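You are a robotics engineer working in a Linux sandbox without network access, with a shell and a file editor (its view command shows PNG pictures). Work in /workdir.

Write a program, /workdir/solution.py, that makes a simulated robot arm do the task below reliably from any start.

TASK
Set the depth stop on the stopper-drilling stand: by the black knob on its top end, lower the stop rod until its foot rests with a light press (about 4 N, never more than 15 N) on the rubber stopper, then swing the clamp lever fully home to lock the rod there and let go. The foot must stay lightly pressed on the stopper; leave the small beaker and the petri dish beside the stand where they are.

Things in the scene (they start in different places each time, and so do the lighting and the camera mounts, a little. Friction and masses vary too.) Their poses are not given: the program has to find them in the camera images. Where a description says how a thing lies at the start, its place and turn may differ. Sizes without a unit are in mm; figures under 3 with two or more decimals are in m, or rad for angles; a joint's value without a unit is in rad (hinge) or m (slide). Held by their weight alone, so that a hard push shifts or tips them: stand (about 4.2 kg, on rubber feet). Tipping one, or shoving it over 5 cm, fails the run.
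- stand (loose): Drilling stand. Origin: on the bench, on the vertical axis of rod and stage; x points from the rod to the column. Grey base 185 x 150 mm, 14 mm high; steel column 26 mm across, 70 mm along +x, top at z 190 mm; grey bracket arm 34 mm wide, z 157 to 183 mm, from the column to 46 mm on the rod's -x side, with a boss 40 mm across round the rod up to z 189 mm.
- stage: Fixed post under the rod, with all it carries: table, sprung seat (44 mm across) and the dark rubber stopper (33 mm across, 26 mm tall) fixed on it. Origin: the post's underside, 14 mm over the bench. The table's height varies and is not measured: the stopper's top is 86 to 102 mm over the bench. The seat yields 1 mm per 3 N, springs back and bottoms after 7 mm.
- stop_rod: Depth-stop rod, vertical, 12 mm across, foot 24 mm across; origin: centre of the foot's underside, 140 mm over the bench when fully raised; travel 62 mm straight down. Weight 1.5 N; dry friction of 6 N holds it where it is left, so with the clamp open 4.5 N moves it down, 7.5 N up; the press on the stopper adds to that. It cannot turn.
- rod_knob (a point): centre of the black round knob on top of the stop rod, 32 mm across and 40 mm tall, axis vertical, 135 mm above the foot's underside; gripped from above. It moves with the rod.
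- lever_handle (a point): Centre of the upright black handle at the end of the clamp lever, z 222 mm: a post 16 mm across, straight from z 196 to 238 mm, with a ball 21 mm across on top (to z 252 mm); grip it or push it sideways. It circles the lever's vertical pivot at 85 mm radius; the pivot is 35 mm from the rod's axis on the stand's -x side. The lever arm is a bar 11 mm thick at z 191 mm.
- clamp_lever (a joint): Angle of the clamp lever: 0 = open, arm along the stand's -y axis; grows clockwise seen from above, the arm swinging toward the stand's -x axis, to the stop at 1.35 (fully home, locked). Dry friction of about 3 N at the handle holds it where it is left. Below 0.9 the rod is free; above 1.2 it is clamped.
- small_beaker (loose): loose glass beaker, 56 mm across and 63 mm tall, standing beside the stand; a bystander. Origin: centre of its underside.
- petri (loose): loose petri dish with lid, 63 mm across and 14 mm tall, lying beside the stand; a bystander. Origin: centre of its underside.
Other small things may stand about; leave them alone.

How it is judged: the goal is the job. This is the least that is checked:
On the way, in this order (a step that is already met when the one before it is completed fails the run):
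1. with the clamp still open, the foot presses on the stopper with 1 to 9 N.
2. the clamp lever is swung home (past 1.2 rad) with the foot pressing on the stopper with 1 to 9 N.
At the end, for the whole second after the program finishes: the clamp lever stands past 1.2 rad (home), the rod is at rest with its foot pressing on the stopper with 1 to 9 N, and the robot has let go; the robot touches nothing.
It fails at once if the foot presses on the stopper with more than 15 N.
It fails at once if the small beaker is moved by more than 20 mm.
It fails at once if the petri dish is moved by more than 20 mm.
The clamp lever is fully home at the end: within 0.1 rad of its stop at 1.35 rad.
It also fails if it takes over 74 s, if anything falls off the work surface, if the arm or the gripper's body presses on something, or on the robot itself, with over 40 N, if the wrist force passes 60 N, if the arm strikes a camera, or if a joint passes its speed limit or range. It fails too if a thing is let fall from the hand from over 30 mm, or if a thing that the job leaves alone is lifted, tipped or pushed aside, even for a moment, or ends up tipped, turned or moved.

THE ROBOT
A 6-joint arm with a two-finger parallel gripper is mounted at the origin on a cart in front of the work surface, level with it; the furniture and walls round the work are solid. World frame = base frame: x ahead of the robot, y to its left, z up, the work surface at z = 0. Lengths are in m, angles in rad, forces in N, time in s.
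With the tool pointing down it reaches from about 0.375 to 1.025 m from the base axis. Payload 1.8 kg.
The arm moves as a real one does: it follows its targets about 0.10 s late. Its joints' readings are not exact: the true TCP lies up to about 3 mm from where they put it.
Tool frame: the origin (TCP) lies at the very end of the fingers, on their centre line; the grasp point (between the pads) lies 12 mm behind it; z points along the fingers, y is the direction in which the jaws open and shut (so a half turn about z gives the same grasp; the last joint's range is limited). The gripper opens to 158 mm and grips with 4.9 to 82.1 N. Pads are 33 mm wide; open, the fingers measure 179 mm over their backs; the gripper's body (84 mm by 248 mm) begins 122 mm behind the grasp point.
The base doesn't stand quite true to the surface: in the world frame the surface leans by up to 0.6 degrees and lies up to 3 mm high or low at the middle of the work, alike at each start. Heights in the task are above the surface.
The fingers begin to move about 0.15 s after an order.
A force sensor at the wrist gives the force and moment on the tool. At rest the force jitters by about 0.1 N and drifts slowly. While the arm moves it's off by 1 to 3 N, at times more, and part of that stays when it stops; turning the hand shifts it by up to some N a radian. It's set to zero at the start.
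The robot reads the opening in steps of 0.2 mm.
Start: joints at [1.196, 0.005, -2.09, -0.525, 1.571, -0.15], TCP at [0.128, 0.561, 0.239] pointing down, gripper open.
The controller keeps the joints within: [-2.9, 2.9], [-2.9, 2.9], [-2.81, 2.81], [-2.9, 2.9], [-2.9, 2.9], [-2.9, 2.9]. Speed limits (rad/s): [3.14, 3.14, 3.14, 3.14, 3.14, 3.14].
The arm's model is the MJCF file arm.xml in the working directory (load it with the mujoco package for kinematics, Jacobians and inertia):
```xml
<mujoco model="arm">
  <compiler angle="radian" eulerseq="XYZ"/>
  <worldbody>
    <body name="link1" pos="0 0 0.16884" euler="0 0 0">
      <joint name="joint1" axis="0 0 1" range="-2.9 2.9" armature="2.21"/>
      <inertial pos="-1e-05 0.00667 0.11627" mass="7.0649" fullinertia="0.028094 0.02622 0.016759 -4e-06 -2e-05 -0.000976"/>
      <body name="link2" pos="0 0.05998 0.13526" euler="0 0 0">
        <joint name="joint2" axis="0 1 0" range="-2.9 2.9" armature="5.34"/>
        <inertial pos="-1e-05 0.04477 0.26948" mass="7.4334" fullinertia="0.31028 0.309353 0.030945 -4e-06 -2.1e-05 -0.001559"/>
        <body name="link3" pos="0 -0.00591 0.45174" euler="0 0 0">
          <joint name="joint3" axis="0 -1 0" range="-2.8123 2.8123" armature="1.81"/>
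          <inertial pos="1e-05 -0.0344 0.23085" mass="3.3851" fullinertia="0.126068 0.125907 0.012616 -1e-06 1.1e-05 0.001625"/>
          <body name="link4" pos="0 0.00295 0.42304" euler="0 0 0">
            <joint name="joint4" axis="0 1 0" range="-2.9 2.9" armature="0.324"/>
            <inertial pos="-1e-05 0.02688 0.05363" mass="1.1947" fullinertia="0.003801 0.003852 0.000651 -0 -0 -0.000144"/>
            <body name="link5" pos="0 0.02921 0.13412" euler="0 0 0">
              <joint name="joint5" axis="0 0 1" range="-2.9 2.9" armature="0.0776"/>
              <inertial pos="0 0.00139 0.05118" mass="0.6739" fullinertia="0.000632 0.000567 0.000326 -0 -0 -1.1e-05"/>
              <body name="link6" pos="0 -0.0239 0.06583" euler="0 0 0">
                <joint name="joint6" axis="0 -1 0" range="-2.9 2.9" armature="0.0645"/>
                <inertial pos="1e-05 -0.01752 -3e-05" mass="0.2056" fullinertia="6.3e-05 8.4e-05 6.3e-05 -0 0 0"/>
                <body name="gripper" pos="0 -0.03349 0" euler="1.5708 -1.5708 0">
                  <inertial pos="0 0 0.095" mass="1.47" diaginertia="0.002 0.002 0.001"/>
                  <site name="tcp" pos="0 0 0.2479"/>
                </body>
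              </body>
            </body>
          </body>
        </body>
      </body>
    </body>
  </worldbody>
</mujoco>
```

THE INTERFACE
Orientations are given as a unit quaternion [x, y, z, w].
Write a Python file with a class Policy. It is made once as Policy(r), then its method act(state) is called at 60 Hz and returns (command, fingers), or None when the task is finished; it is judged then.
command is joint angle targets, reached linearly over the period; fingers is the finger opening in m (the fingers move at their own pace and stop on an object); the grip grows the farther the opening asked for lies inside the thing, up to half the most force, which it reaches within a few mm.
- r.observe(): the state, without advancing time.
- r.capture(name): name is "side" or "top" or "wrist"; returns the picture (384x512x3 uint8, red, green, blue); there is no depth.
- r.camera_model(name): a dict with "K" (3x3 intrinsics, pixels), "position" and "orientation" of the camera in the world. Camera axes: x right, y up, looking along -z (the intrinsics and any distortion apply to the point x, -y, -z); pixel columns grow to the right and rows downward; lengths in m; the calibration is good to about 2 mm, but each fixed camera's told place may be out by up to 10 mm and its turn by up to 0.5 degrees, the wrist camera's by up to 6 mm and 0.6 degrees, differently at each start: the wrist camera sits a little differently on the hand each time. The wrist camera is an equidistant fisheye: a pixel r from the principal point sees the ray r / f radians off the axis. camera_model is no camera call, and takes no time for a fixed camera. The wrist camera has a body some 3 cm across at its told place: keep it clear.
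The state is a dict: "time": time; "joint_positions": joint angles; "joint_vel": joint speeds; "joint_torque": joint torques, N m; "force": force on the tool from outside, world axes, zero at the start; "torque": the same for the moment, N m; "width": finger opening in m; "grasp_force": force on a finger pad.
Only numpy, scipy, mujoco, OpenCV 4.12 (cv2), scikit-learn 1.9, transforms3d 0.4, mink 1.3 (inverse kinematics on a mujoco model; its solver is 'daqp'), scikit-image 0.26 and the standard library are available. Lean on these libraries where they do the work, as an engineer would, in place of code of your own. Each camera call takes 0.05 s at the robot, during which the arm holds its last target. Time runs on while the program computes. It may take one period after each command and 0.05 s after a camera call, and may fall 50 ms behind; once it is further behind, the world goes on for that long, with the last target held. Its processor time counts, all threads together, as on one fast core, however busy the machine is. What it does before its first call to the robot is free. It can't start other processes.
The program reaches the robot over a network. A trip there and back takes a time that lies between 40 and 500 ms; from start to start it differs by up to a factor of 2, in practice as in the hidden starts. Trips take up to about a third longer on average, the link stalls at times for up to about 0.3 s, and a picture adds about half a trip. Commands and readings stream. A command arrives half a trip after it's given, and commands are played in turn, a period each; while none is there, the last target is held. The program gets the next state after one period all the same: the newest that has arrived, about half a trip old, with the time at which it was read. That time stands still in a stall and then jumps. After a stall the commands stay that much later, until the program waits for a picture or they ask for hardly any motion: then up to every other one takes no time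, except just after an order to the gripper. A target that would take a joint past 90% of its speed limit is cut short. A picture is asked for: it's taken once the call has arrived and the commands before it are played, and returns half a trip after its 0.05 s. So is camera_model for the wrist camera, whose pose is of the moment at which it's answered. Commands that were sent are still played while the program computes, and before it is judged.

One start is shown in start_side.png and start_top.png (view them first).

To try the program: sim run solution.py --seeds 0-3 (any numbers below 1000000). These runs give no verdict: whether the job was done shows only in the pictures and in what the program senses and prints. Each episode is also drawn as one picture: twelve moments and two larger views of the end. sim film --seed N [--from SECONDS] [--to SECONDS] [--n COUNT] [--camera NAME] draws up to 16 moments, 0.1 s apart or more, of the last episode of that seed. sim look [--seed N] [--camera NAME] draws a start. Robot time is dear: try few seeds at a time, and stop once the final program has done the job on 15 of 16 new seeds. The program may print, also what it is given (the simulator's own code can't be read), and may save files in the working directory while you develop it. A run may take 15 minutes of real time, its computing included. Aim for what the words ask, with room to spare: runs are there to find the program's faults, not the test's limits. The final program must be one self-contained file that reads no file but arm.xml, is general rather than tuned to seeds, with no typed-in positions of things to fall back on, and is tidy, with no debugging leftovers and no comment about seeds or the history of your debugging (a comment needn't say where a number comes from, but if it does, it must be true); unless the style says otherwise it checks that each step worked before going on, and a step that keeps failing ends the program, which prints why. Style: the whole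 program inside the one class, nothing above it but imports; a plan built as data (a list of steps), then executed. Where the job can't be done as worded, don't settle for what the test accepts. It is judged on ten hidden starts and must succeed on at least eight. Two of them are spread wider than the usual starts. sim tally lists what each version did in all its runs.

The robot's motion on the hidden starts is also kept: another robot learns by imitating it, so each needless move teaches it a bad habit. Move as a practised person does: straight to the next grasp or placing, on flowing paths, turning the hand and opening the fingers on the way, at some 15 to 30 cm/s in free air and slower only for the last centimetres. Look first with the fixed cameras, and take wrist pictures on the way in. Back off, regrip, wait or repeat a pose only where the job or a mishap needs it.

View /workdir/start_side.png

View /workdir/start_top.png

```bash
cd /workdir; ls -la; sim --help; sim run --help; sim look --help; sim film --help; nproc
```

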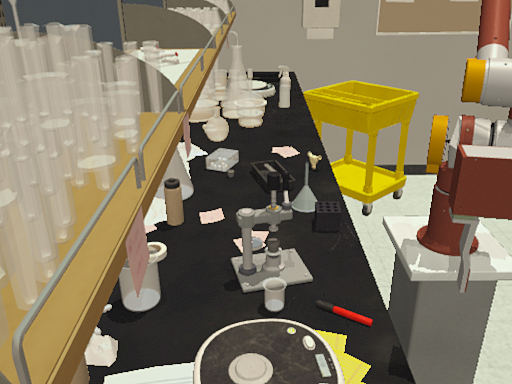

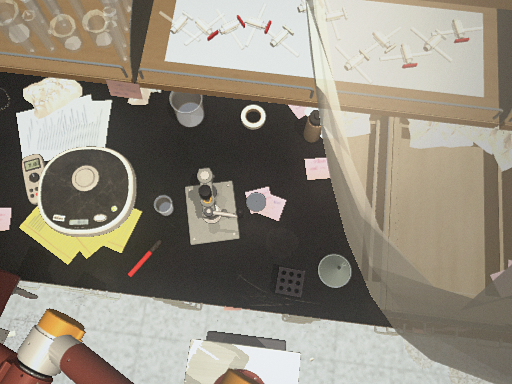

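```text
total 636
drwxr-xr-x  3 agent agent   4096 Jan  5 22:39 .
drwxr-xr-x 23 root  root    4096 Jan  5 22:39 ..
-rw-r--r--  1 agent agent   2087 Jan  1  1970 arm.xml
drwxr-xr-x  2 agent agent   4096 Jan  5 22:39 pics
-rw-r--r--  1 agent agent 299922 Jan  1  1970 start_side.png
-rw-r--r--  1 agent agent 331773 Jan  1  1970 start_top.png
usage: sim [-h] {run,look,film,tally} ...

positional arguments:
  {run,look,film,tally}

options:
  -h, --help            show this help message and exit
usage: sim run [-h] [--seeds SEEDS] [--film] program

positional arguments:
  program

options:
  -h, --help     show this help message and exit
  --seeds SEEDS
  --film
usage: sim look [-h] [--seed SEED] [--camera CAMERA]

options:
  -h, --help       show this help message and exit
  --seed SEED
  --camera CAMERA
usage: sim film [-h] [--seed SEED] [--from START] [--to STOP] [--n N]
                [--camera CAMERA]

options:
  -h, --help       show this help message and exit
  --seed SEED
  --from START
  --to STOP
  --n N
  --camera CAMERA
4
```

```bash
cd /workdir; ls pics; for s in 0 1 2 3; do sim look --seed $s; done; sim look --seed 0 --camera wrist; ls pics; sim tally
```

```text
picture: /workdir/pics/look_1.png
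picture: /workdir/pics/look_2.png
picture: /workdir/pics/look_3.png
picture: /workdir/pics/look_4.png
picture: /workdir/pics/look_5.png
look_1.png
look_2.png
look_3.png
look_4.png
look_5.png
no runs yet
```

View /workdir/pics/look_1.png

View /workdir/pics/look_2.png

View /workdir/pics/look_5.png

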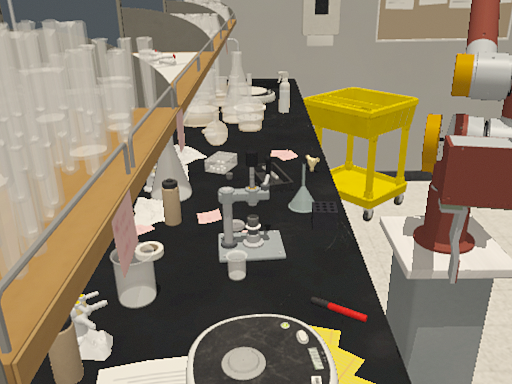

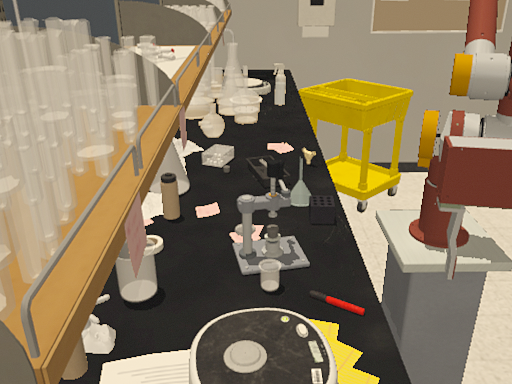

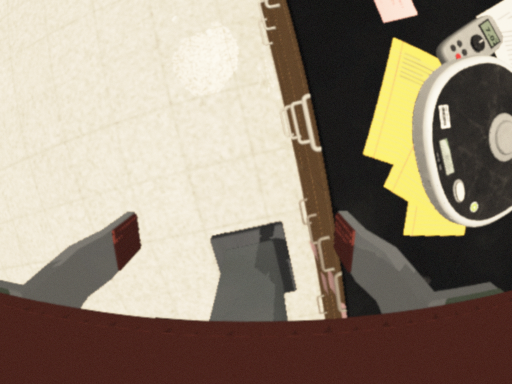

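```bash
cd /workdir; mkdir -p data; cat > grab.py <<'E'
import numpy as np, pickle, os, time
class Policy:
    def __init__(s,r):
        d={}
        for n in ('top','side','wrist'):
            t=r.observe()['time']
            d[n]=(r.capture(n),r.camera_model(n))
            print(n,t,r.observe()['time'],d[n][1])
        d['state']=r.observe(); print(d['state'])
        pickle.dump(d,open('data/g_%d.pkl'%int(d['top'][0].astype(int).sum()),'wb'))
    def act(s,st): return None
E
sim run grab.py --seeds 0-3; ls data pics; for s in $(seq 0 23); do sim look --seed $s --camera top; done | tail -1
```

```text
seed 0: ran (1.82 s)
  peaks (forces smoothed over 0.04 s; joint_speed as a share of its limit): {'wrist_N': 0.1, 'joint_speed': 0.0}
  printed:
    top 0.0 0.1167 {'K': array([[487.40398238,   0.        , 250.68363688],
           [  0.        , 487.40398238, 185.35671443],
           [  0.        ,   0.        ,   1.        ]]), 'position': array([ 2.12929502e-01, -1.02020391e-03,  1.44229051e+00]), 'orientation': array([ 0.10402957, -0.09181532, -0.66965841,  0.72959264])}
    side 0.1167 0.2667 {'K': array([[475.62133816,   0.        , 254.20858912],
           [  0.        , 475.62133816, 185.97311029],
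           [  0.        ,   0.        ,   1.        ]]), 'position': array([0.53302546, 1.22987618, 0.70796245]), 'orientation': array([-8.67338423e-03,  5.46834930e-01,  8.37195385e-01,  4.68504795e-04])}
    wrist 0.2667 0.4833 {'K': array([[305.42716358,   0.        , 259.01404043],
           [  0.        , 305.42716358, 195.00990777],
           [  0.        ,   0.        ,   1.        ]]), 'position': array([0.16404776, 0.63084058, 0.4650207 ]), 'orientation': array([-0.11570708,  0.01388918, -0.11144559,  0.9869138 ])}
    {'time': 0.4833, 'joint_positions': array([ 1.19642821,  0.00549644, -2.09030222, -0.51836043,  1.57077808,
           -0.15050142]), 'joint_vel': array([ 0.0015516 , -0.00121851,  0.00202578,  0.00227553, -0.00182155,
           -0.00050042]), 'joint_torque': array([ 2.12811030e-01, -3.85650250e+01,  3.09772226e+01, -5.47914517e+00,
            6.11633905e-04, -2.17412906e-02]), 'force': array([-0.02253886, -0.2912633 , -0.16836812]), 'torque': array([-0.01106269, -0.00713137,  0.01122865]), 'grasp_force': 0.0, 'width': 0.157884}
seed 1: ran (1.84 s)
  peaks (forces smoothed over 0.04 s; joint_speed as a share of its limit): {'wrist_N': 0.1, 'joint_speed': 0.0}
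  printed:
    top 0.0 0.125 {'K': array([[487.40398238,   0.        , 250.68363688],
           [  0.        , 487.40398238, 185.35671443],
           [  0.        ,   0.        ,   1.        ]]), 'position': array([ 0.20779903, -0.01014882,  1.43454193]), 'orientation': array([ 0.09735487, -0.08129984, -0.68748988,  0.71503149])}
    side 0.125 0.2833 {'K': array([[475.62133816,   0.        , 254.20858912],
           [  0.        , 475.62133816, 185.97311029],
           [  0.        ,   0.        ,   1.        ]]), 'position': array([0.55059484, 1.2342916 , 0.73176854]), 'orientation': array([-0.00251209,  0.53978277,  0.84177488,  0.00658119])}
    wrist 0.2833 0.5083 {'K': array([[305.42716358,   0.        , 259.01404043],
           [  0.        , 305.42716358, 195.00990777],
           [  0.        ,   0.        ,   1.        ]]), 'position': array([0.16405767, 0.63083914, 0.4650243 ]), 'orientation': array([-0.11570922,  0.0138845 , -0.11145082,  0.98691302])}
    {'time': 0.5083, 'joint_positions': array([ 1.19642163,  0.00550113, -2.0903053 , -0.51836542,  1.57075744,
           -0.15050292]), 'joint_vel': array([-8.06894506e-05, -1.18632079e-03, -5.56082663e-04,  1.30295314e-03,
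           -5.80891022e-06, -1.02679083e-03]), 'joint_torque': array([  0.14184098, -38.53442002,  30.93040384,  -5.4383133 ,
            -0.05497554,   0.06541755]), 'force': array([0.10041505, 0.31830066, 0.12405021]), 'torque': array([ 0.02480713, -0.00849646, -0.00106009]), 'grasp_force': 0.0, 'width': 0.157884}
seed 2: ran (1.72 s)
  peaks (forces smoothed over 0.04 s; joint_speed as a share of its limit): {'wrist_N': 0.1, 'joint_speed': 0.0}
  printed:
    top 0.0 0.1 {'K': array([[487.40398238,   0.        , 250.68363688],
           [  0.        , 487.40398238, 185.35671443],
           [  0.        ,   0.        ,   1.        ]]), 'position': array([ 0.19740301, -0.0198111 ,  1.46776133]), 'orientation': array([ 0.10555019, -0.08724649, -0.67714716,  0.72299303])}
    side 0.1 0.225 {'K': array([[475.62133816,   0.        , 254.20858912],
           [  0.        , 475.62133816, 185.97311029],
           [  0.        ,   0.        ,   1.        ]]), 'position': array([0.55680253, 1.23173149, 0.7275782 ]), 'orientation': array([-0.01387315,  0.53996153,  0.84155222,  0.00624005])}
    wrist 0.225 0.4 {'K': array([[305.42716358,   0.        , 259.01404043],
           [  0.        , 305.42716358, 195.00990777],
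           [  0.        ,   0.        ,   1.        ]]), 'position': array([0.16404124, 0.63083321, 0.46502181]), 'orientation': array([-0.11571247,  0.0139053 , -0.11143278,  0.98691439])}
    {'time': 0.4, 'joint_positions': array([ 1.19645149,  0.00549366, -2.09032908, -0.5183599 ,  1.57081149,
           -0.15050397]), 'joint_vel': array([ 4.79021275e-03, -5.90808119e-05,  4.24012342e-04,  7.45860667e-04,
            4.55541004e-03, -3.17505329e-04]), 'joint_torque': array([ 1.13898443e-01, -3.85926193e+01,  3.09165512e+01, -5.55512333e+00,
            5.56514496e-02, -3.50522499e-02]), 'force': array([ 0.08001865, -0.19108226, -0.09117061]), 'torque': array([ 0.00427268, -0.00487447, -0.00991939]), 'grasp_force': 0.0, 'width': 0.157884}
seed 3: ran (1.77 s)
  peaks (forces smoothed over 0.04 s; joint_speed as a share of its limit): {'wrist_N': 0.1, 'joint_speed': 0.0}
  printed:
    top 0.0 0.1083 {'K': array([[487.40398238,   0.        , 250.68363688],
           [  0.        , 487.40398238, 185.35671443],
           [  0.        ,   0.        ,   1.        ]]), 'position': array([ 0.21221876, -0.01994842,  1.46191095]), 'orientation': array([ 0.09831592, -0.08538909, -0.6616523 ,  0.7384165 ])}
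    side 0.1083 0.25 {'K': array([[475.62133816,   0.        , 254.20858912],
           [  0.        , 475.62133816, 185.97311029],
           [  0.        ,   0.        ,   1.        ]]), 'position': array([0.53246165, 1.23107889, 0.72484112]), 'orientation': array([-0.00128792,  0.53996978,  0.84147597, -0.01868576])}
    wrist 0.25 0.4417 {'K': array([[305.42716358,   0.        , 259.01404043],
           [  0.        , 305.42716358, 195.00990777],
           [  0.        ,   0.        ,   1.        ]]), 'position': array([0.16402472, 0.63084001, 0.46501907]), 'orientation': array([-0.1157049 ,  0.01391001, -0.11142575,  0.986916  ])}
    {'time': 0.4417, 'joint_positions': array([ 1.19646272,  0.00548554, -2.09032218, -0.51836041,  1.57082211,
           -0.15049938]), 'joint_vel': array([ 0.0008292 , -0.00062598,  0.00172785,  0.00074858, -0.00108396,
            0.00057244]), 'joint_torque': array([ 9.46707208e-02, -3.85243008e+01,  3.08649776e+01, -5.50867144e+00,
           -4.88371649e-02, -1.27967820e-02]), 'force': array([0.01578913, 0.16515186, 0.0309289 ]), 'torque': array([-0.00340281,  0.00680921, -0.0064932 ]), 'grasp_force': 0.0, 'width': 0.157884}
4 run
data:
g_78799272.pkl
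g_79699548.pkl
g_80979758.pkl
g_81191694.pkl

pics:
look_1.png
look_2.png
look_3.png
look_4.png
look_5.png
picture: /workdir/pics/look_29.png
```

```bash
cd /workdir; cat > m.py <<'E'
import cv2,numpy as np
ims=[cv2.resize(cv2.imread(f'pics/look_{i}.png')[120:300,130:330],None,fx=1.6,fy=1.6,interpolation=cv2.INTER_CUBIC) for i in range(6,30)]
cv2.imwrite('m.png',np.vstack([np.hstack(ims[i*6:i*6+6]) for i in range(4)]))
a=cv2.resize(cv2.imread('start_top.png')[150:260,160:270],None,fx=7,fy=7,interpolation=cv2.INTER_CUBIC)
b=cv2.resize(cv2.imread('start_side.png')[160:300,200:340],(770,770),interpolation=cv2.INTER_CUBIC)
cv2.imwrite('m2.png',np.hstack([a,b]))
E
python m.py
```

View /workdir/m.png

View /workdir/m2.png

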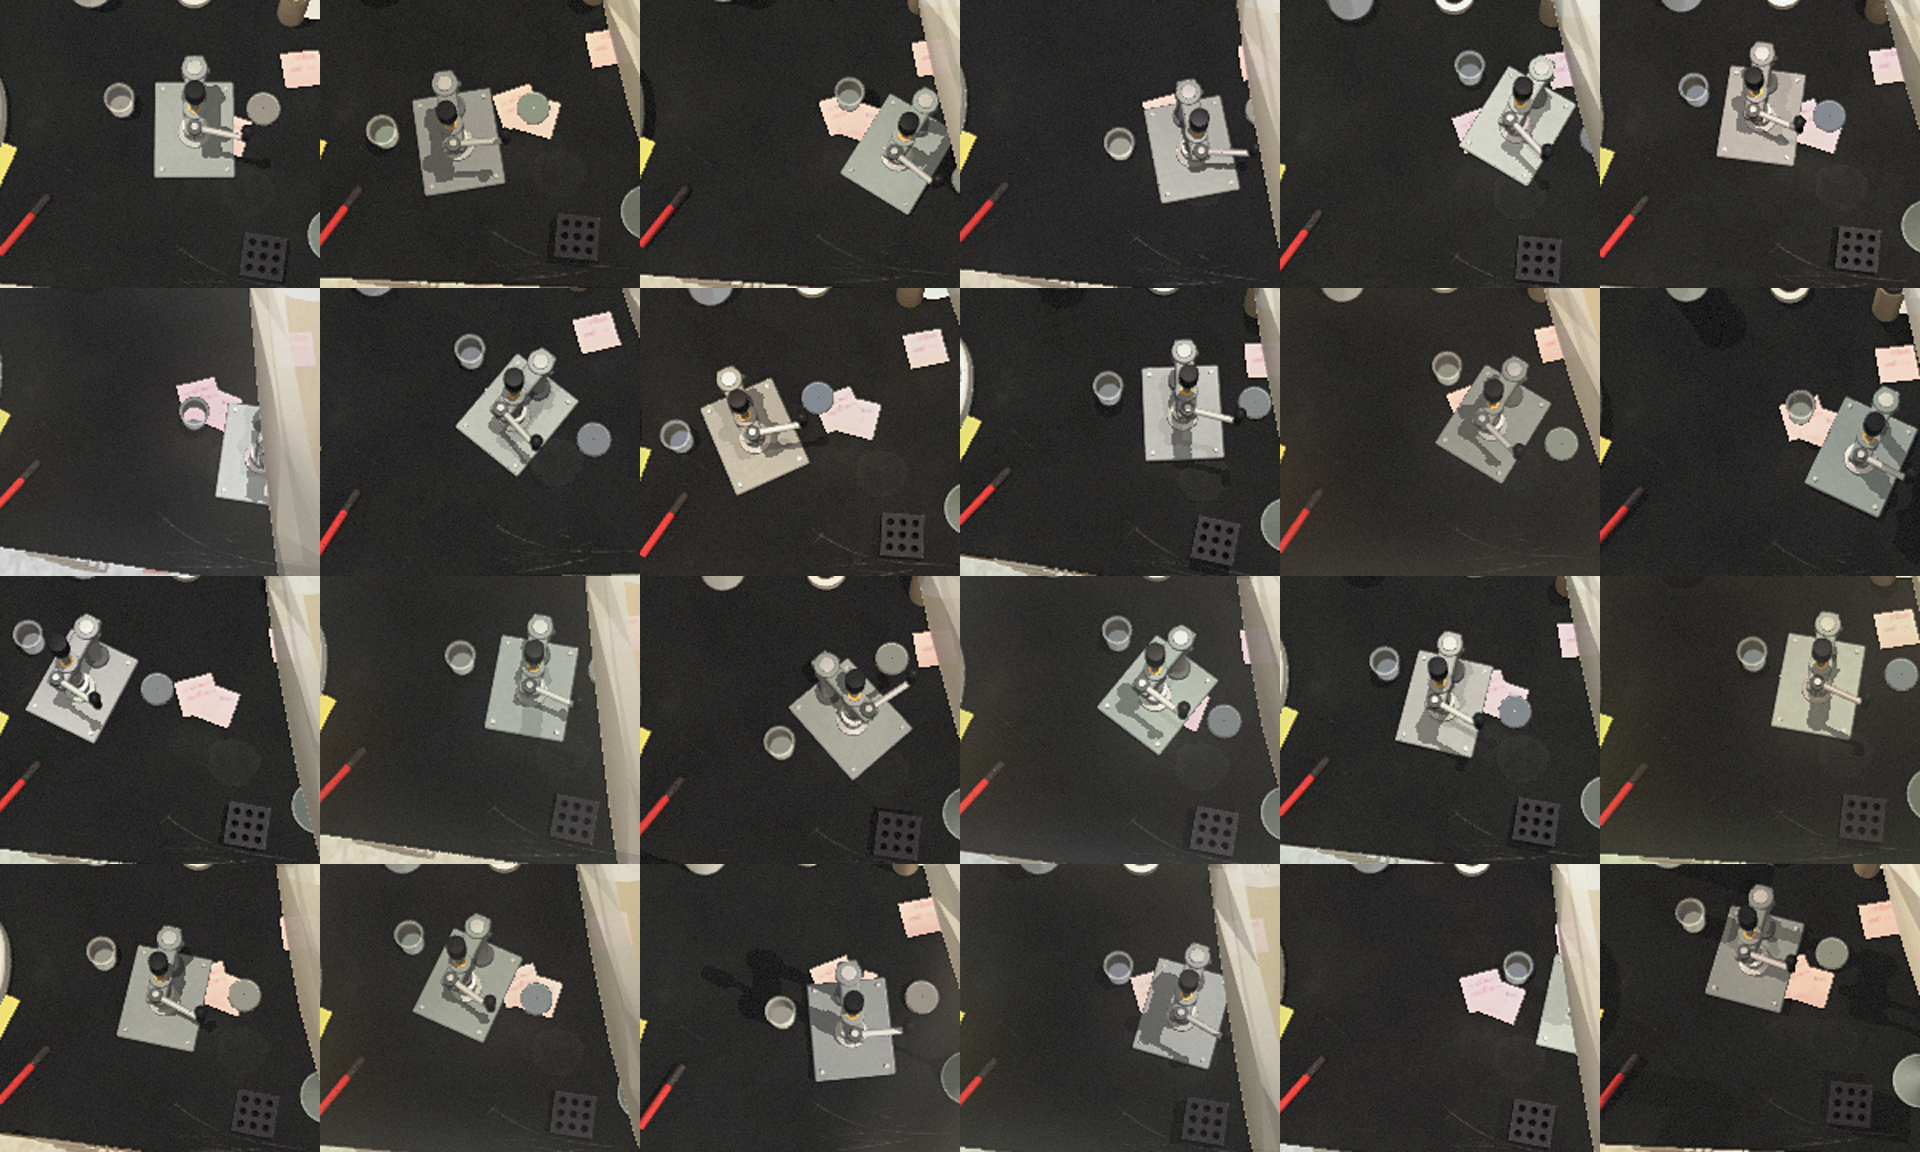

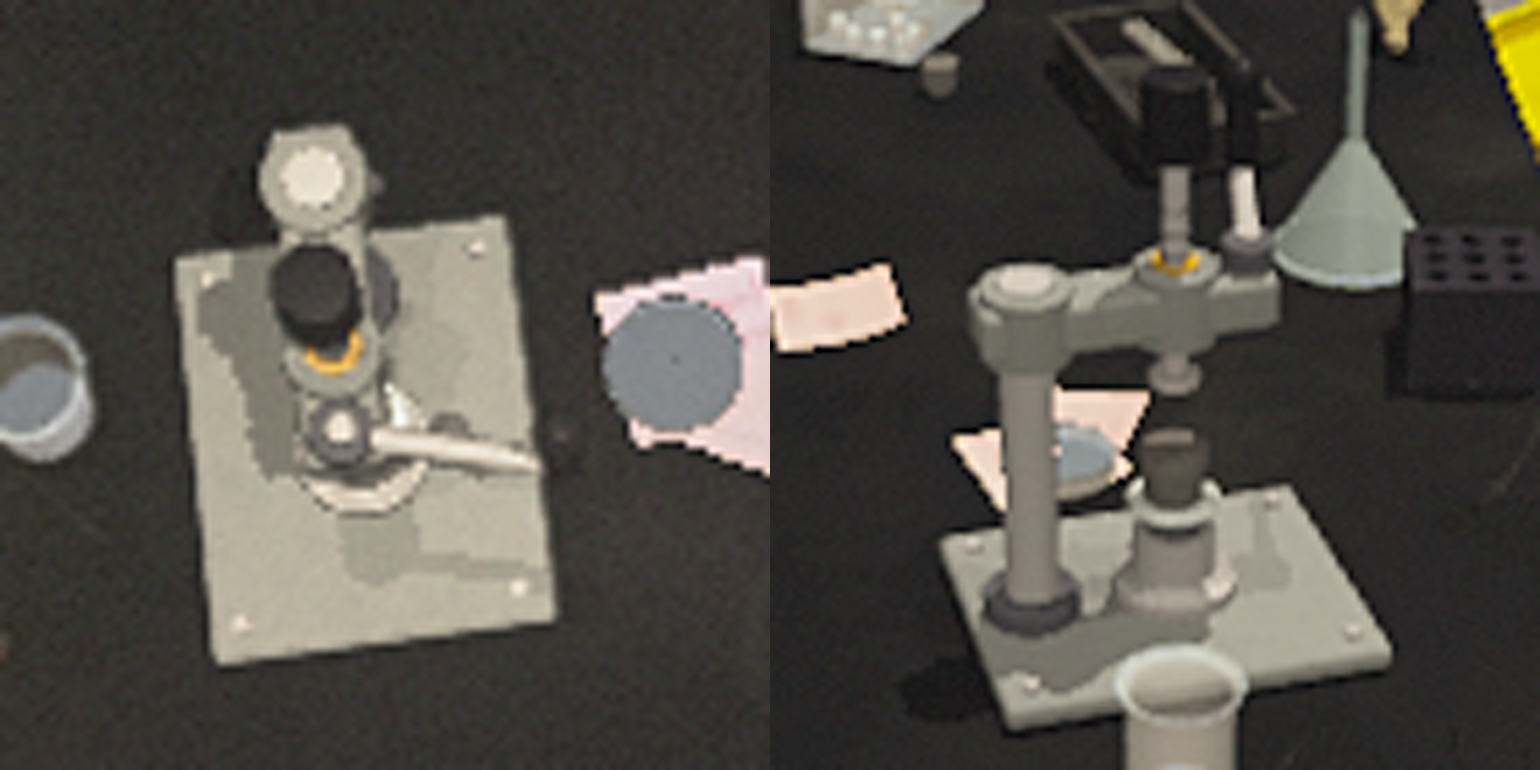

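```bash
cd /workdir; cat > c.py <<'E'
import cv2,numpy as np,pickle,glob,mujoco
from scipy.spatial.transform import Rotation as R
np.set_printoptions(precision=4,suppress=True)
def proj(c,P):
    p=(P-c['position'])@R.from_quat(c['orientation']).as_matrix()*[1,-1,-1]
    return p[...,:2]/p[...,2:]*c['K'][0,0]+c['K'][:2,2]
xs=np.arange(.25,1.1,.002);ys=np.arange(-.45,.45,.002)
X,Y=np.meshgrid(xs,ys,indexing='ij')
d=pickle.load(open(sorted(glob.glob('data/g*'))[0],'rb'))
rows=[]
for n in('top','side'):
    row=[]
    for z in (.014,.35,.42,.5):
        uv=proj(d[n][1],np.stack([X,Y,X*0+z],-1)).astype('f4')
        im=cv2.remap(d[n][0],uv,None,cv2.INTER_LINEAR)
        for x in (.5,.6,.7,.8,.9): im[int((x-.25)/.002),::4]=(0,255,0)
        row.append(im[::-1,::-1,::-1])
    rows.append(np.hstack(row))
cv2.imwrite('m.png',np.vstack(rows))
m=mujoco.MjModel.from_xml_path('arm.xml');D=mujoco.MjData(m);D.qpos[:]=d['state']['joint_positions'];mujoco.mj_kinematics(m,D)
T=D.site_xmat[0].reshape(3,3);print(D.site_xpos,T);c=d['wrist'][1]
print(T.T@(c['position']-D.site_xpos[0]),T.T@R.from_quat(c['orientation']).as_matrix())
E
python c.py; for s in $(seq 0 11); do sim look --seed $s --camera wrist; done | tail -1
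python - <<'E'
import cv2,numpy as np
ims=[]
for i in range(30,42):
    a=cv2.imread(f'/workdir/pics/look_{i}.png')
    ims.append(cv2.resize(np.hstack([a[195:285,95:155],a[195:285,320:380]]),None,fx=4,fy=4,interpolation=cv2.INTER_CUBIC))
cv2.imwrite('/workdir/m2.png',np.vstack([np.hstack(ims[i*4:i*4+4]) for i in range(3)]))
E
```

View /workdir/m.png

View /workdir/m2.png

```text
[[0.1269 0.5588 0.2372]] [[ 0.222   0.975  -0.0024]
 [ 0.975  -0.222  -0.0062]
 [-0.0066 -0.001  -1.    ]]
[ 0.077   0.02   -0.2284] [[-0.0012  0.9743  0.2251]
 [ 1.      0.001   0.0009]
 [ 0.0007  0.2251 -0.9743]]
picture: /workdir/pics/look_41.png
```

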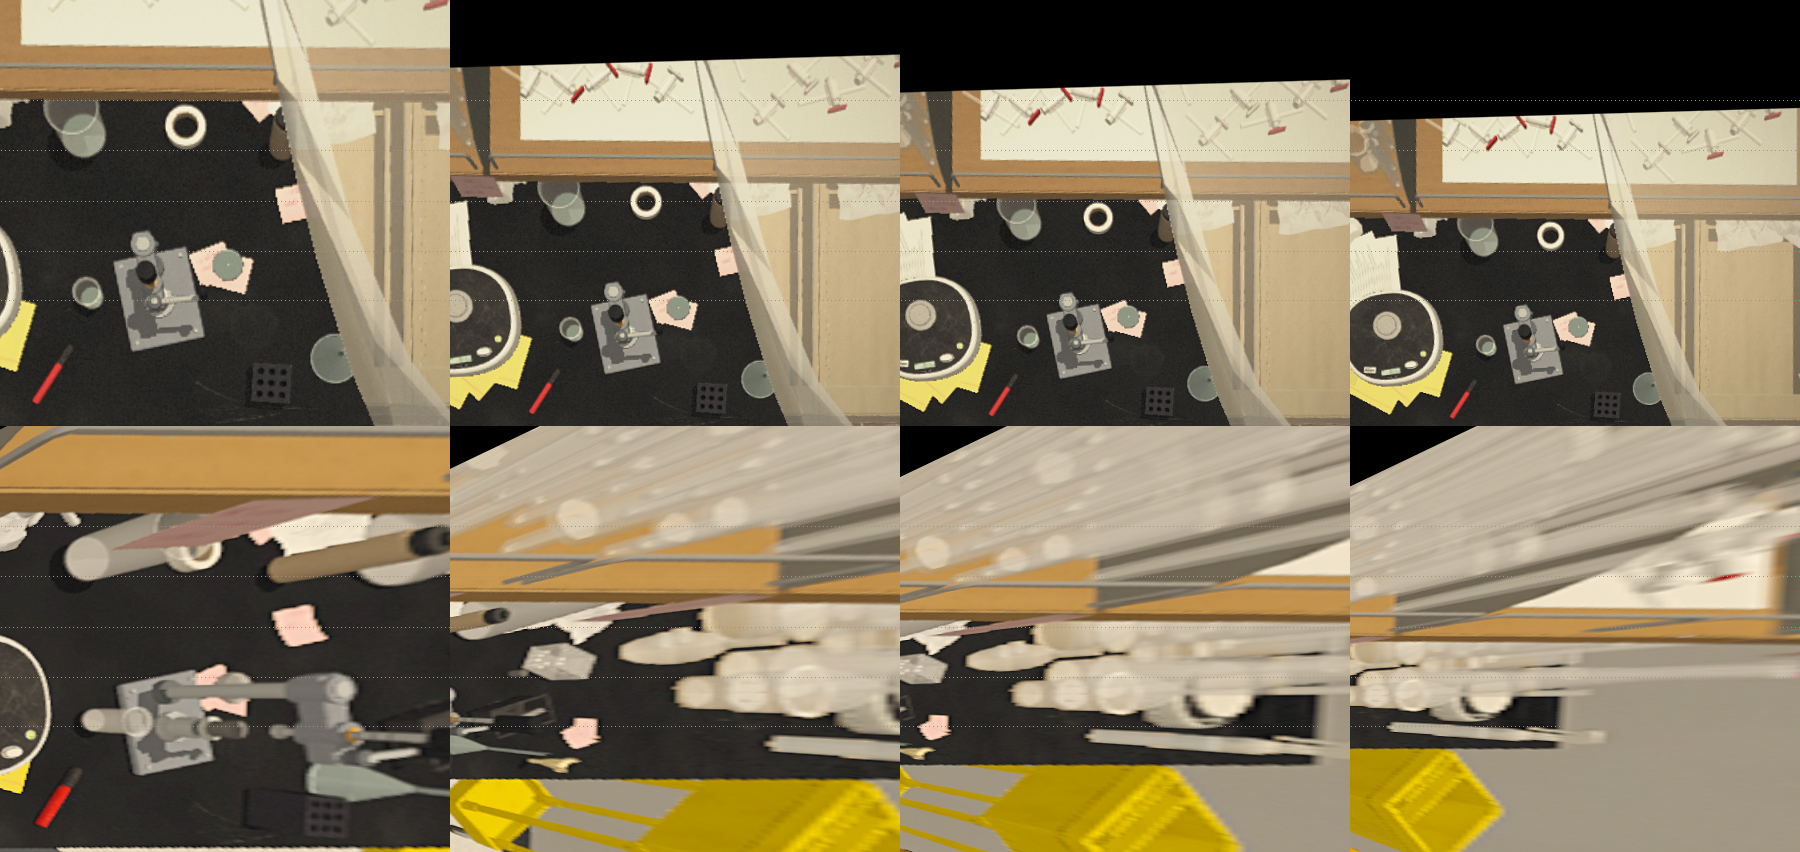

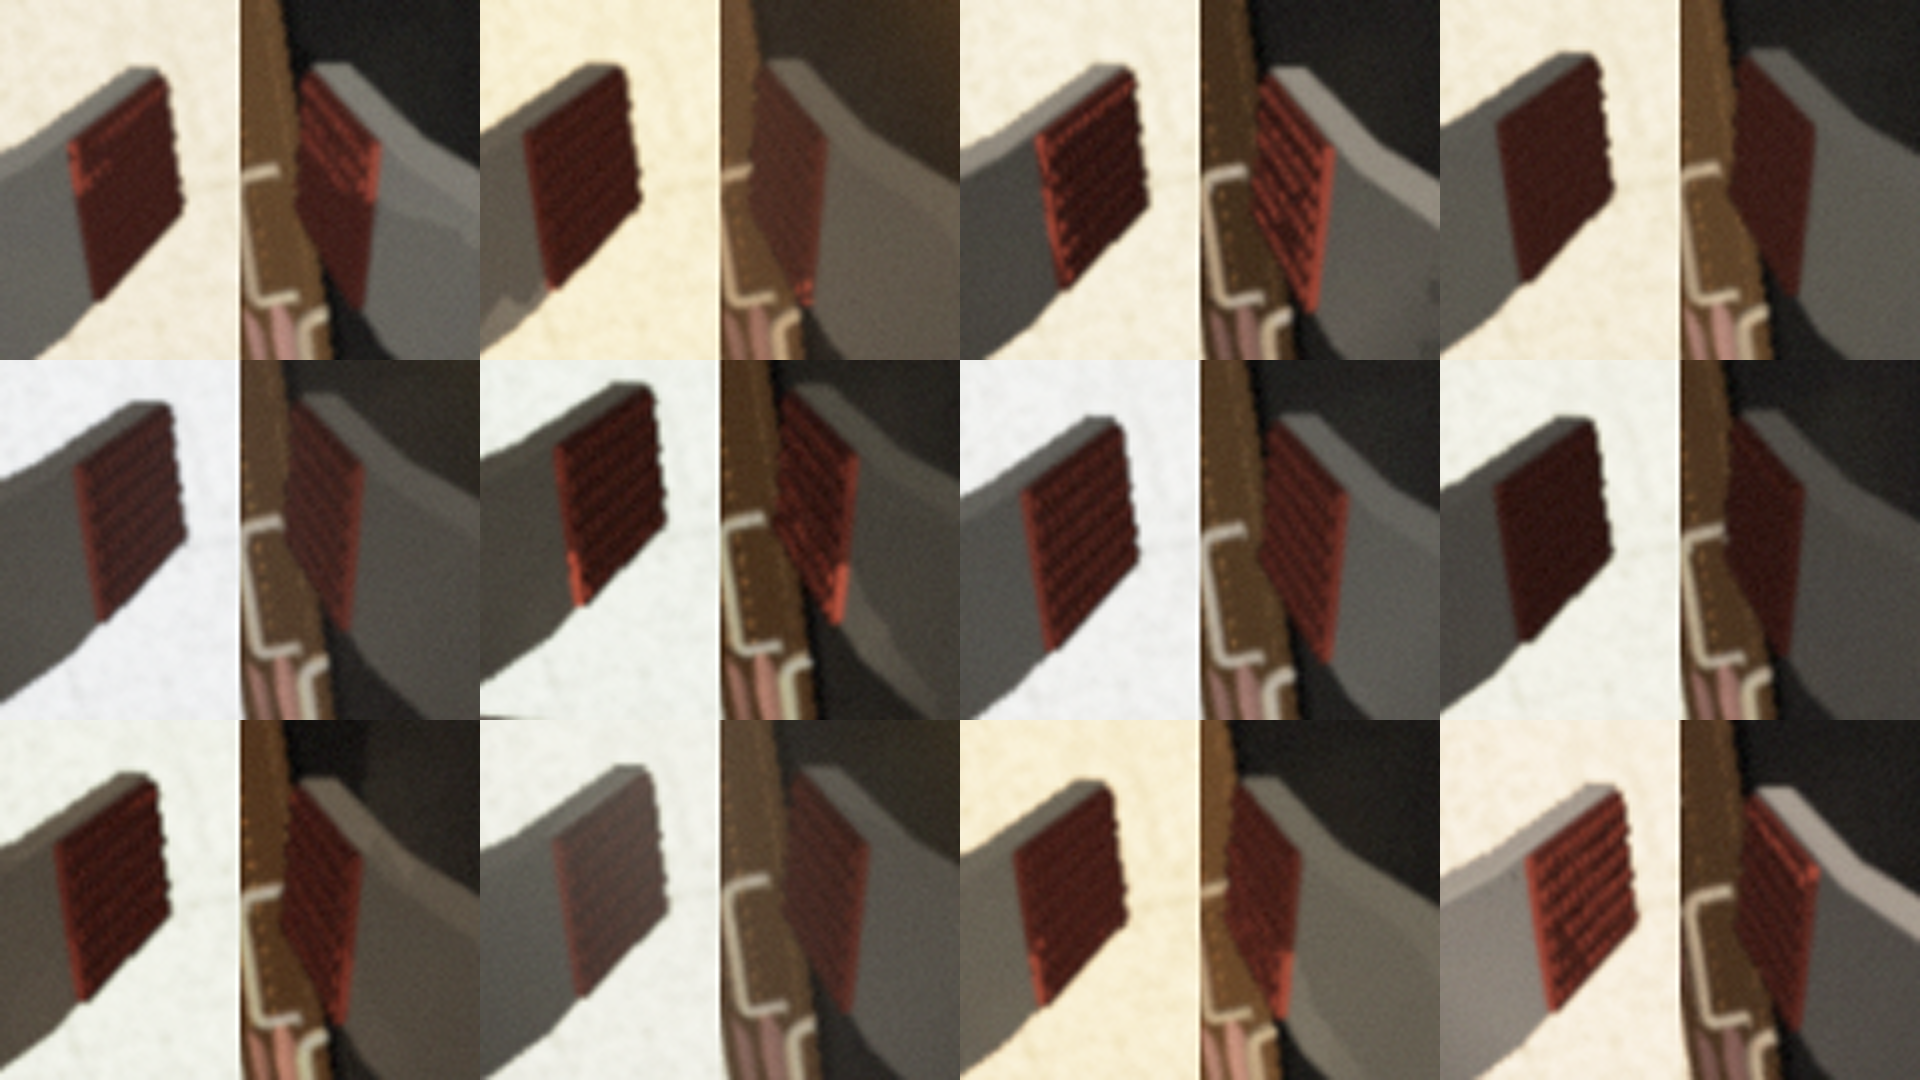

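```bash
cd /workdir; mkdir -p looks; for s in $(seq 0 59); do for c in top side; do p=$(sim look --seed $s --camera $c | awk '{print $2}'); mv $p looks/${c}_$s.png; done; done
cat > cal.py <<'E'
# approximate camera poses for still pictures, from bench features of calibrated ones
import cv2,numpy as np,pickle,glob
from scipy.spatial.transform import Rotation as R
from scipy.optimize import least_squares
G=[pickle.load(open(f,'rb')) for f in sorted(glob.glob('data/g*'))]
sift=cv2.SIFT_create(contrastThreshold=.02);bf=cv2.BFMatcher()
def feat(im):
    k,d=sift.detectAndCompute(cv2.cvtColor(im,cv2.COLOR_RGB2GRAY),None);return np.array([p.pt for p in k]),d
def rays(K,q,uv):
    r=np.c_[(uv-K[:2,2])/K[0,0],np.ones(len(uv))]*[1,-1,-1];return q.apply(r/np.linalg.norm(r,axis=1)[:,None])
out={}
for n in('top','side'):
    F=[feat(g[n][0]) for g in G];K=G[0][n][1]['K'];p0=np.mean([g[n][1]['position'] for g in G],0);q0=R.from_quat(G[0][n][1]['orientation'])
    for s in range(60):
        im=cv2.imread(f'looks/{n}_{s}.png')[...,::-1].copy();k,d=feat(im);O=[];D=[];U=[]
        for g,(kk,dd) in zip(G,F):
            m=[a for a,b in bf.knnMatch(d,dd,k=2) if a.distance<.7*b.distance and np.linalg.norm(k[a.queryIdx]-kk[a.trainIdx])<60]
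            U.append(k[[a.queryIdx for a in m]]);D.append(rays(K,R.from_quat(g[n][1]['orientation']),kk[[a.trainIdx for a in m]]));O.append(np.tile(g[n][1]['position'],(len(m),1)))
        O,D,U=map(np.vstack,(O,D,U));P=O+D*((.01-O[:,2])/D[:,2])[:,None]
        b=(P[:,0]>.28)&(P[:,0]<.86)&(P[:,1]>(-.12 if n=='top' else -.8))&(P[:,1]<.8)&(D[:,2]<0)
        if n=='top':
            sh=(P[:,0]>.95)&(P[:,1]>-.05);P[sh]=(O+D*((.495-O[:,2])/D[:,2])[:,None])[sh];b|=sh
        def f(x):
            r=rays(K,R.from_rotvec(x[3:])*q0,U);p=p0+x[:3];v=P[b]-p;v/=np.linalg.norm(v,axis=1)[:,None]
            nn=np.cross(p-O,D);nn/=np.linalg.norm(nn,axis=1)[:,None]+1e-3
            return np.r_[(v-r[b]).ravel()*480,(nn*r).sum(1)*480,x[:3]/.02]
        x=least_squares(f,np.zeros(6),loss='soft_l1').x;x=least_squares(f,x,loss='cauchy',f_scale=.7).x
        out.setdefault(s,{})[n]=(im,dict(K=K,position=p0+x[:3],orientation=(R.from_rotvec(x[3:])*q0).as_quat()))
        if s<8:print(n,s,(p0+x[:3]).round(3))
pickle.dump(out,open('looks.pkl','wb'))
E
python cal.py
cat > coarse.py <<'E'
import cv2,numpy as np,pickle,time
from scipy.spatial.transform import Rotation as R
def proj(c,P):
    p=(P-c['position'])@R.from_quat(c['orientation']).as_matrix()*[1,-1,-1]
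    return p[...,:2]/p[...,2:]*c['K'][0,0]+c['K'][:2,2]
def coarse(d):
    st=.004;xs=np.arange(.2,.95,st);ys=np.arange(-.55,.55,st);X,Y=np.meshgrid(xs,ys,indexing='ij');G=[]
    for n in('top','side'):
        g=np.log(cv2.cvtColor(d[n][0],cv2.COLOR_RGB2GRAY).astype('f4')+10)
        o=cv2.GaussianBlur(cv2.remap(g,proj(d[n][1],np.stack([X,Y,X*0+.012],-1)).astype('f4'),None,cv2.INTER_LINEAR,borderMode=cv2.BORDER_REPLICATE),(0,0),1.3)
        gx,gy=np.gradient(o);m=np.hypot(gx,gy)+.08;G.append(np.stack([gx/m,gy/m]))
    G=sum(G);M=32;best=(-9,);H,W=X.shape
    pts=[(sx*.0925,t*.075,-sx,0) for sx in(-1,1) for t in np.linspace(-.9,.9,8)]+[(t*.0925,sy*.075,0,-sy) for sy in(-1,1) for t in np.linspace(-.9,.9,10)]
    for a in np.radians(np.arange(-90,90,3)):
        c,s=np.cos(a),np.sin(a);S=0
        for x,y,u,v in pts:
            i=M+round((c*x-s*y)/st);j=M+round((s*x+c*y)/st);g=G[:,i:i+H-2*M,j:j+W-2*M]
            S=S+g[0]*float(c*u-s*v)+g[1]*float(s*u+c*v)-np.abs(g[1]*float(c*u-s*v)-g[0]*float(s*u+c*v))
        i,j=np.unravel_index(S.argmax(),S.shape);best=max(best,(S[i,j]/len(pts),xs[i+M],ys[j+M],a))
    return best
if __name__=='__main__':
    L=pickle.load(open('looks.pkl','rb'));ims=[]
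    for s,d in L.items():
        t=time.time();b=coarse(d);print(s,np.round(b,3),round(time.time()-t,2))
        im=d['side'][0][...,::-1].copy();c=R.from_euler('z',b[3]).apply([[.0925,.075,0],[-.0925,.075,0],[-.0925,-.075,0],[.0925,-.075,0]])+[b[1],b[2],.014]
        cv2.polylines(im,[proj(d['side'][1],c).round().astype('i4')],True,(0,255,0));ims.append(im[130:330,160:350])
    cv2.imwrite('m.png',np.vstack([np.hstack(ims[i*10:i*10+10]) for i in range(6)]))
E
python coarse.py
```

View /workdir/m.png

```text
top 0 [ 0.208 -0.01   1.435]
top 1 [ 0.225 -0.013  1.441]
top 2 [ 0.212 -0.02   1.462]
top 3 [ 0.212 -0.02   1.462]
top 4 [ 0.212 -0.019  1.446]
top 5 [ 0.212 -0.02   1.462]
top 6 [ 0.197 -0.02   1.468]
top 7 [ 0.213 -0.018  1.443]
side 0 [0.532 1.231 0.725]
side 1 [0.547 1.233 0.737]
side 2 [0.558 1.233 0.724]
side 3 [0.533 1.231 0.725]
side 4 [0.536 1.237 0.74 ]
side 5 [0.559 1.228 0.72 ]
side 6 [0.538 1.217 0.736]
side 7 [0.538 1.206 0.698]
0 [0.711 0.572 0.046 0.105] 0.11
1 [0.769 0.504 0.13  0.209] 0.1
2 [ 0.491  0.524 -0.078 -0.524] 0.11
3 [ 0.687  0.516 -0.046  0.262] 0.11
4 [ 0.903  0.592 -0.07  -0.524] 0.11
5 [ 0.714  0.592  0.094 -0.105] 0.11
6 [ 0.69   0.488 -0.118  0.   ] 0.11
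7 [ 0.968  0.552 -0.006 -0.733] 0.1
8 [1.193 0.532 0.17  0.419] 0.11
9 [ 1.08   0.58  -0.01   0.209] 0.11
10 [ 0.708  0.544 -0.022 -0.524] 0.11
11 [ 0.846  0.524 -0.102 -0.367] 0.11
12 [ 1.134  0.58   0.238 -0.367] 0.11
13 [ 0.993  0.576  0.006 -0.052] 0.1
14 [ 1.     0.556 -0.002  0.733] 0.11
15 [ 0.865  0.588  0.026 -0.524] 0.11
16 [ 0.795  0.552  0.086 -0.157] 0.1
17 [ 1.127  0.588 -0.018 -0.105] 0.11
18 [ 0.762  0.54   0.094 -0.105] 0.1
19 [ 0.65   0.58   0.114 -0.367] 0.11
20 [ 0.63   0.48  -0.022  0.105] 0.1
21 [ 0.698  0.544 -0.046 -0.209] 0.11
22 [ 0.697  0.568 -0.182 -0.157] 0.09
23 [ 0.772  0.62   0.094 -0.209] 0.1
24 [ 0.807  0.484 -0.074 -0.209] 0.1
25 [ 0.888  0.46  -0.118  0.052] 0.1
26 [1.02  0.608 0.01  0.209] 0.1
27 [ 0.849  0.496 -0.094 -0.052] 0.1
28 [ 0.823  0.54   0.122 -0.314] 0.11
29 [ 0.773  0.568 -0.05  -0.105] 0.11
30 [0.899 0.484 0.098 0.262] 0.12
31 [ 1.067  0.56  -0.154 -0.157] 0.1
32 [0.868 0.512 0.046 0.209] 0.11
33 [0.906 0.524 0.094 0.157] 0.11
34 [ 1.035  0.588 -0.006  0.052] 0.1
35 [0.663 0.48  0.006 0.576] 0.11
36 [ 0.974  0.516 -0.038 -0.314] 0.11
37 [ 0.858  0.564  0.098 -0.052] 0.1
38 [ 0.607  0.572 -0.11  -0.157] 0.11
39 [ 0.745  0.508  0.094 -0.209] 0.11
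40 [ 0.694  0.54   0.118 -0.105] 0.11
41 [0.953 0.544 0.03  0.314] 0.11
42 [ 1.091  0.544 -0.022 -0.209] 0.11
43 [ 0.949  0.568 -0.022  0.785] 0.1
44 [ 0.291  0.5   -0.15   0.524] 0.1
45 [ 0.695  0.496 -0.078 -0.209] 0.1
46 [ 0.781  0.584 -0.178  0.314] 0.11
47 [0.916 0.556 0.122 0.   ] 0.1
48 [ 1.017  0.548 -0.082  0.209] 0.1
49 [ 0.523  0.472 -0.054  0.157] 0.1
50 [0.705 0.56  0.102 0.314] 0.1
51 [ 0.84   0.552 -0.074  0.052] 0.1
52 [ 1.096  0.604  0.002 -0.314] 0.1
53 [1.103 0.46  0.106 0.89 ] 0.1
54 [ 0.92   0.492 -0.106 -0.314] 0.1
55 [ 0.969  0.588  0.094 -0.262] 0.1
56 [ 0.516  0.58  -0.206 -0.052] 0.11
57 [ 1.057  0.504 -0.082 -0.262] 0.11
58 [ 0.723  0.524  0.126 -0.628] 0.1
59 [ 1.111  0.548  0.006 -0.419] 0.1
```

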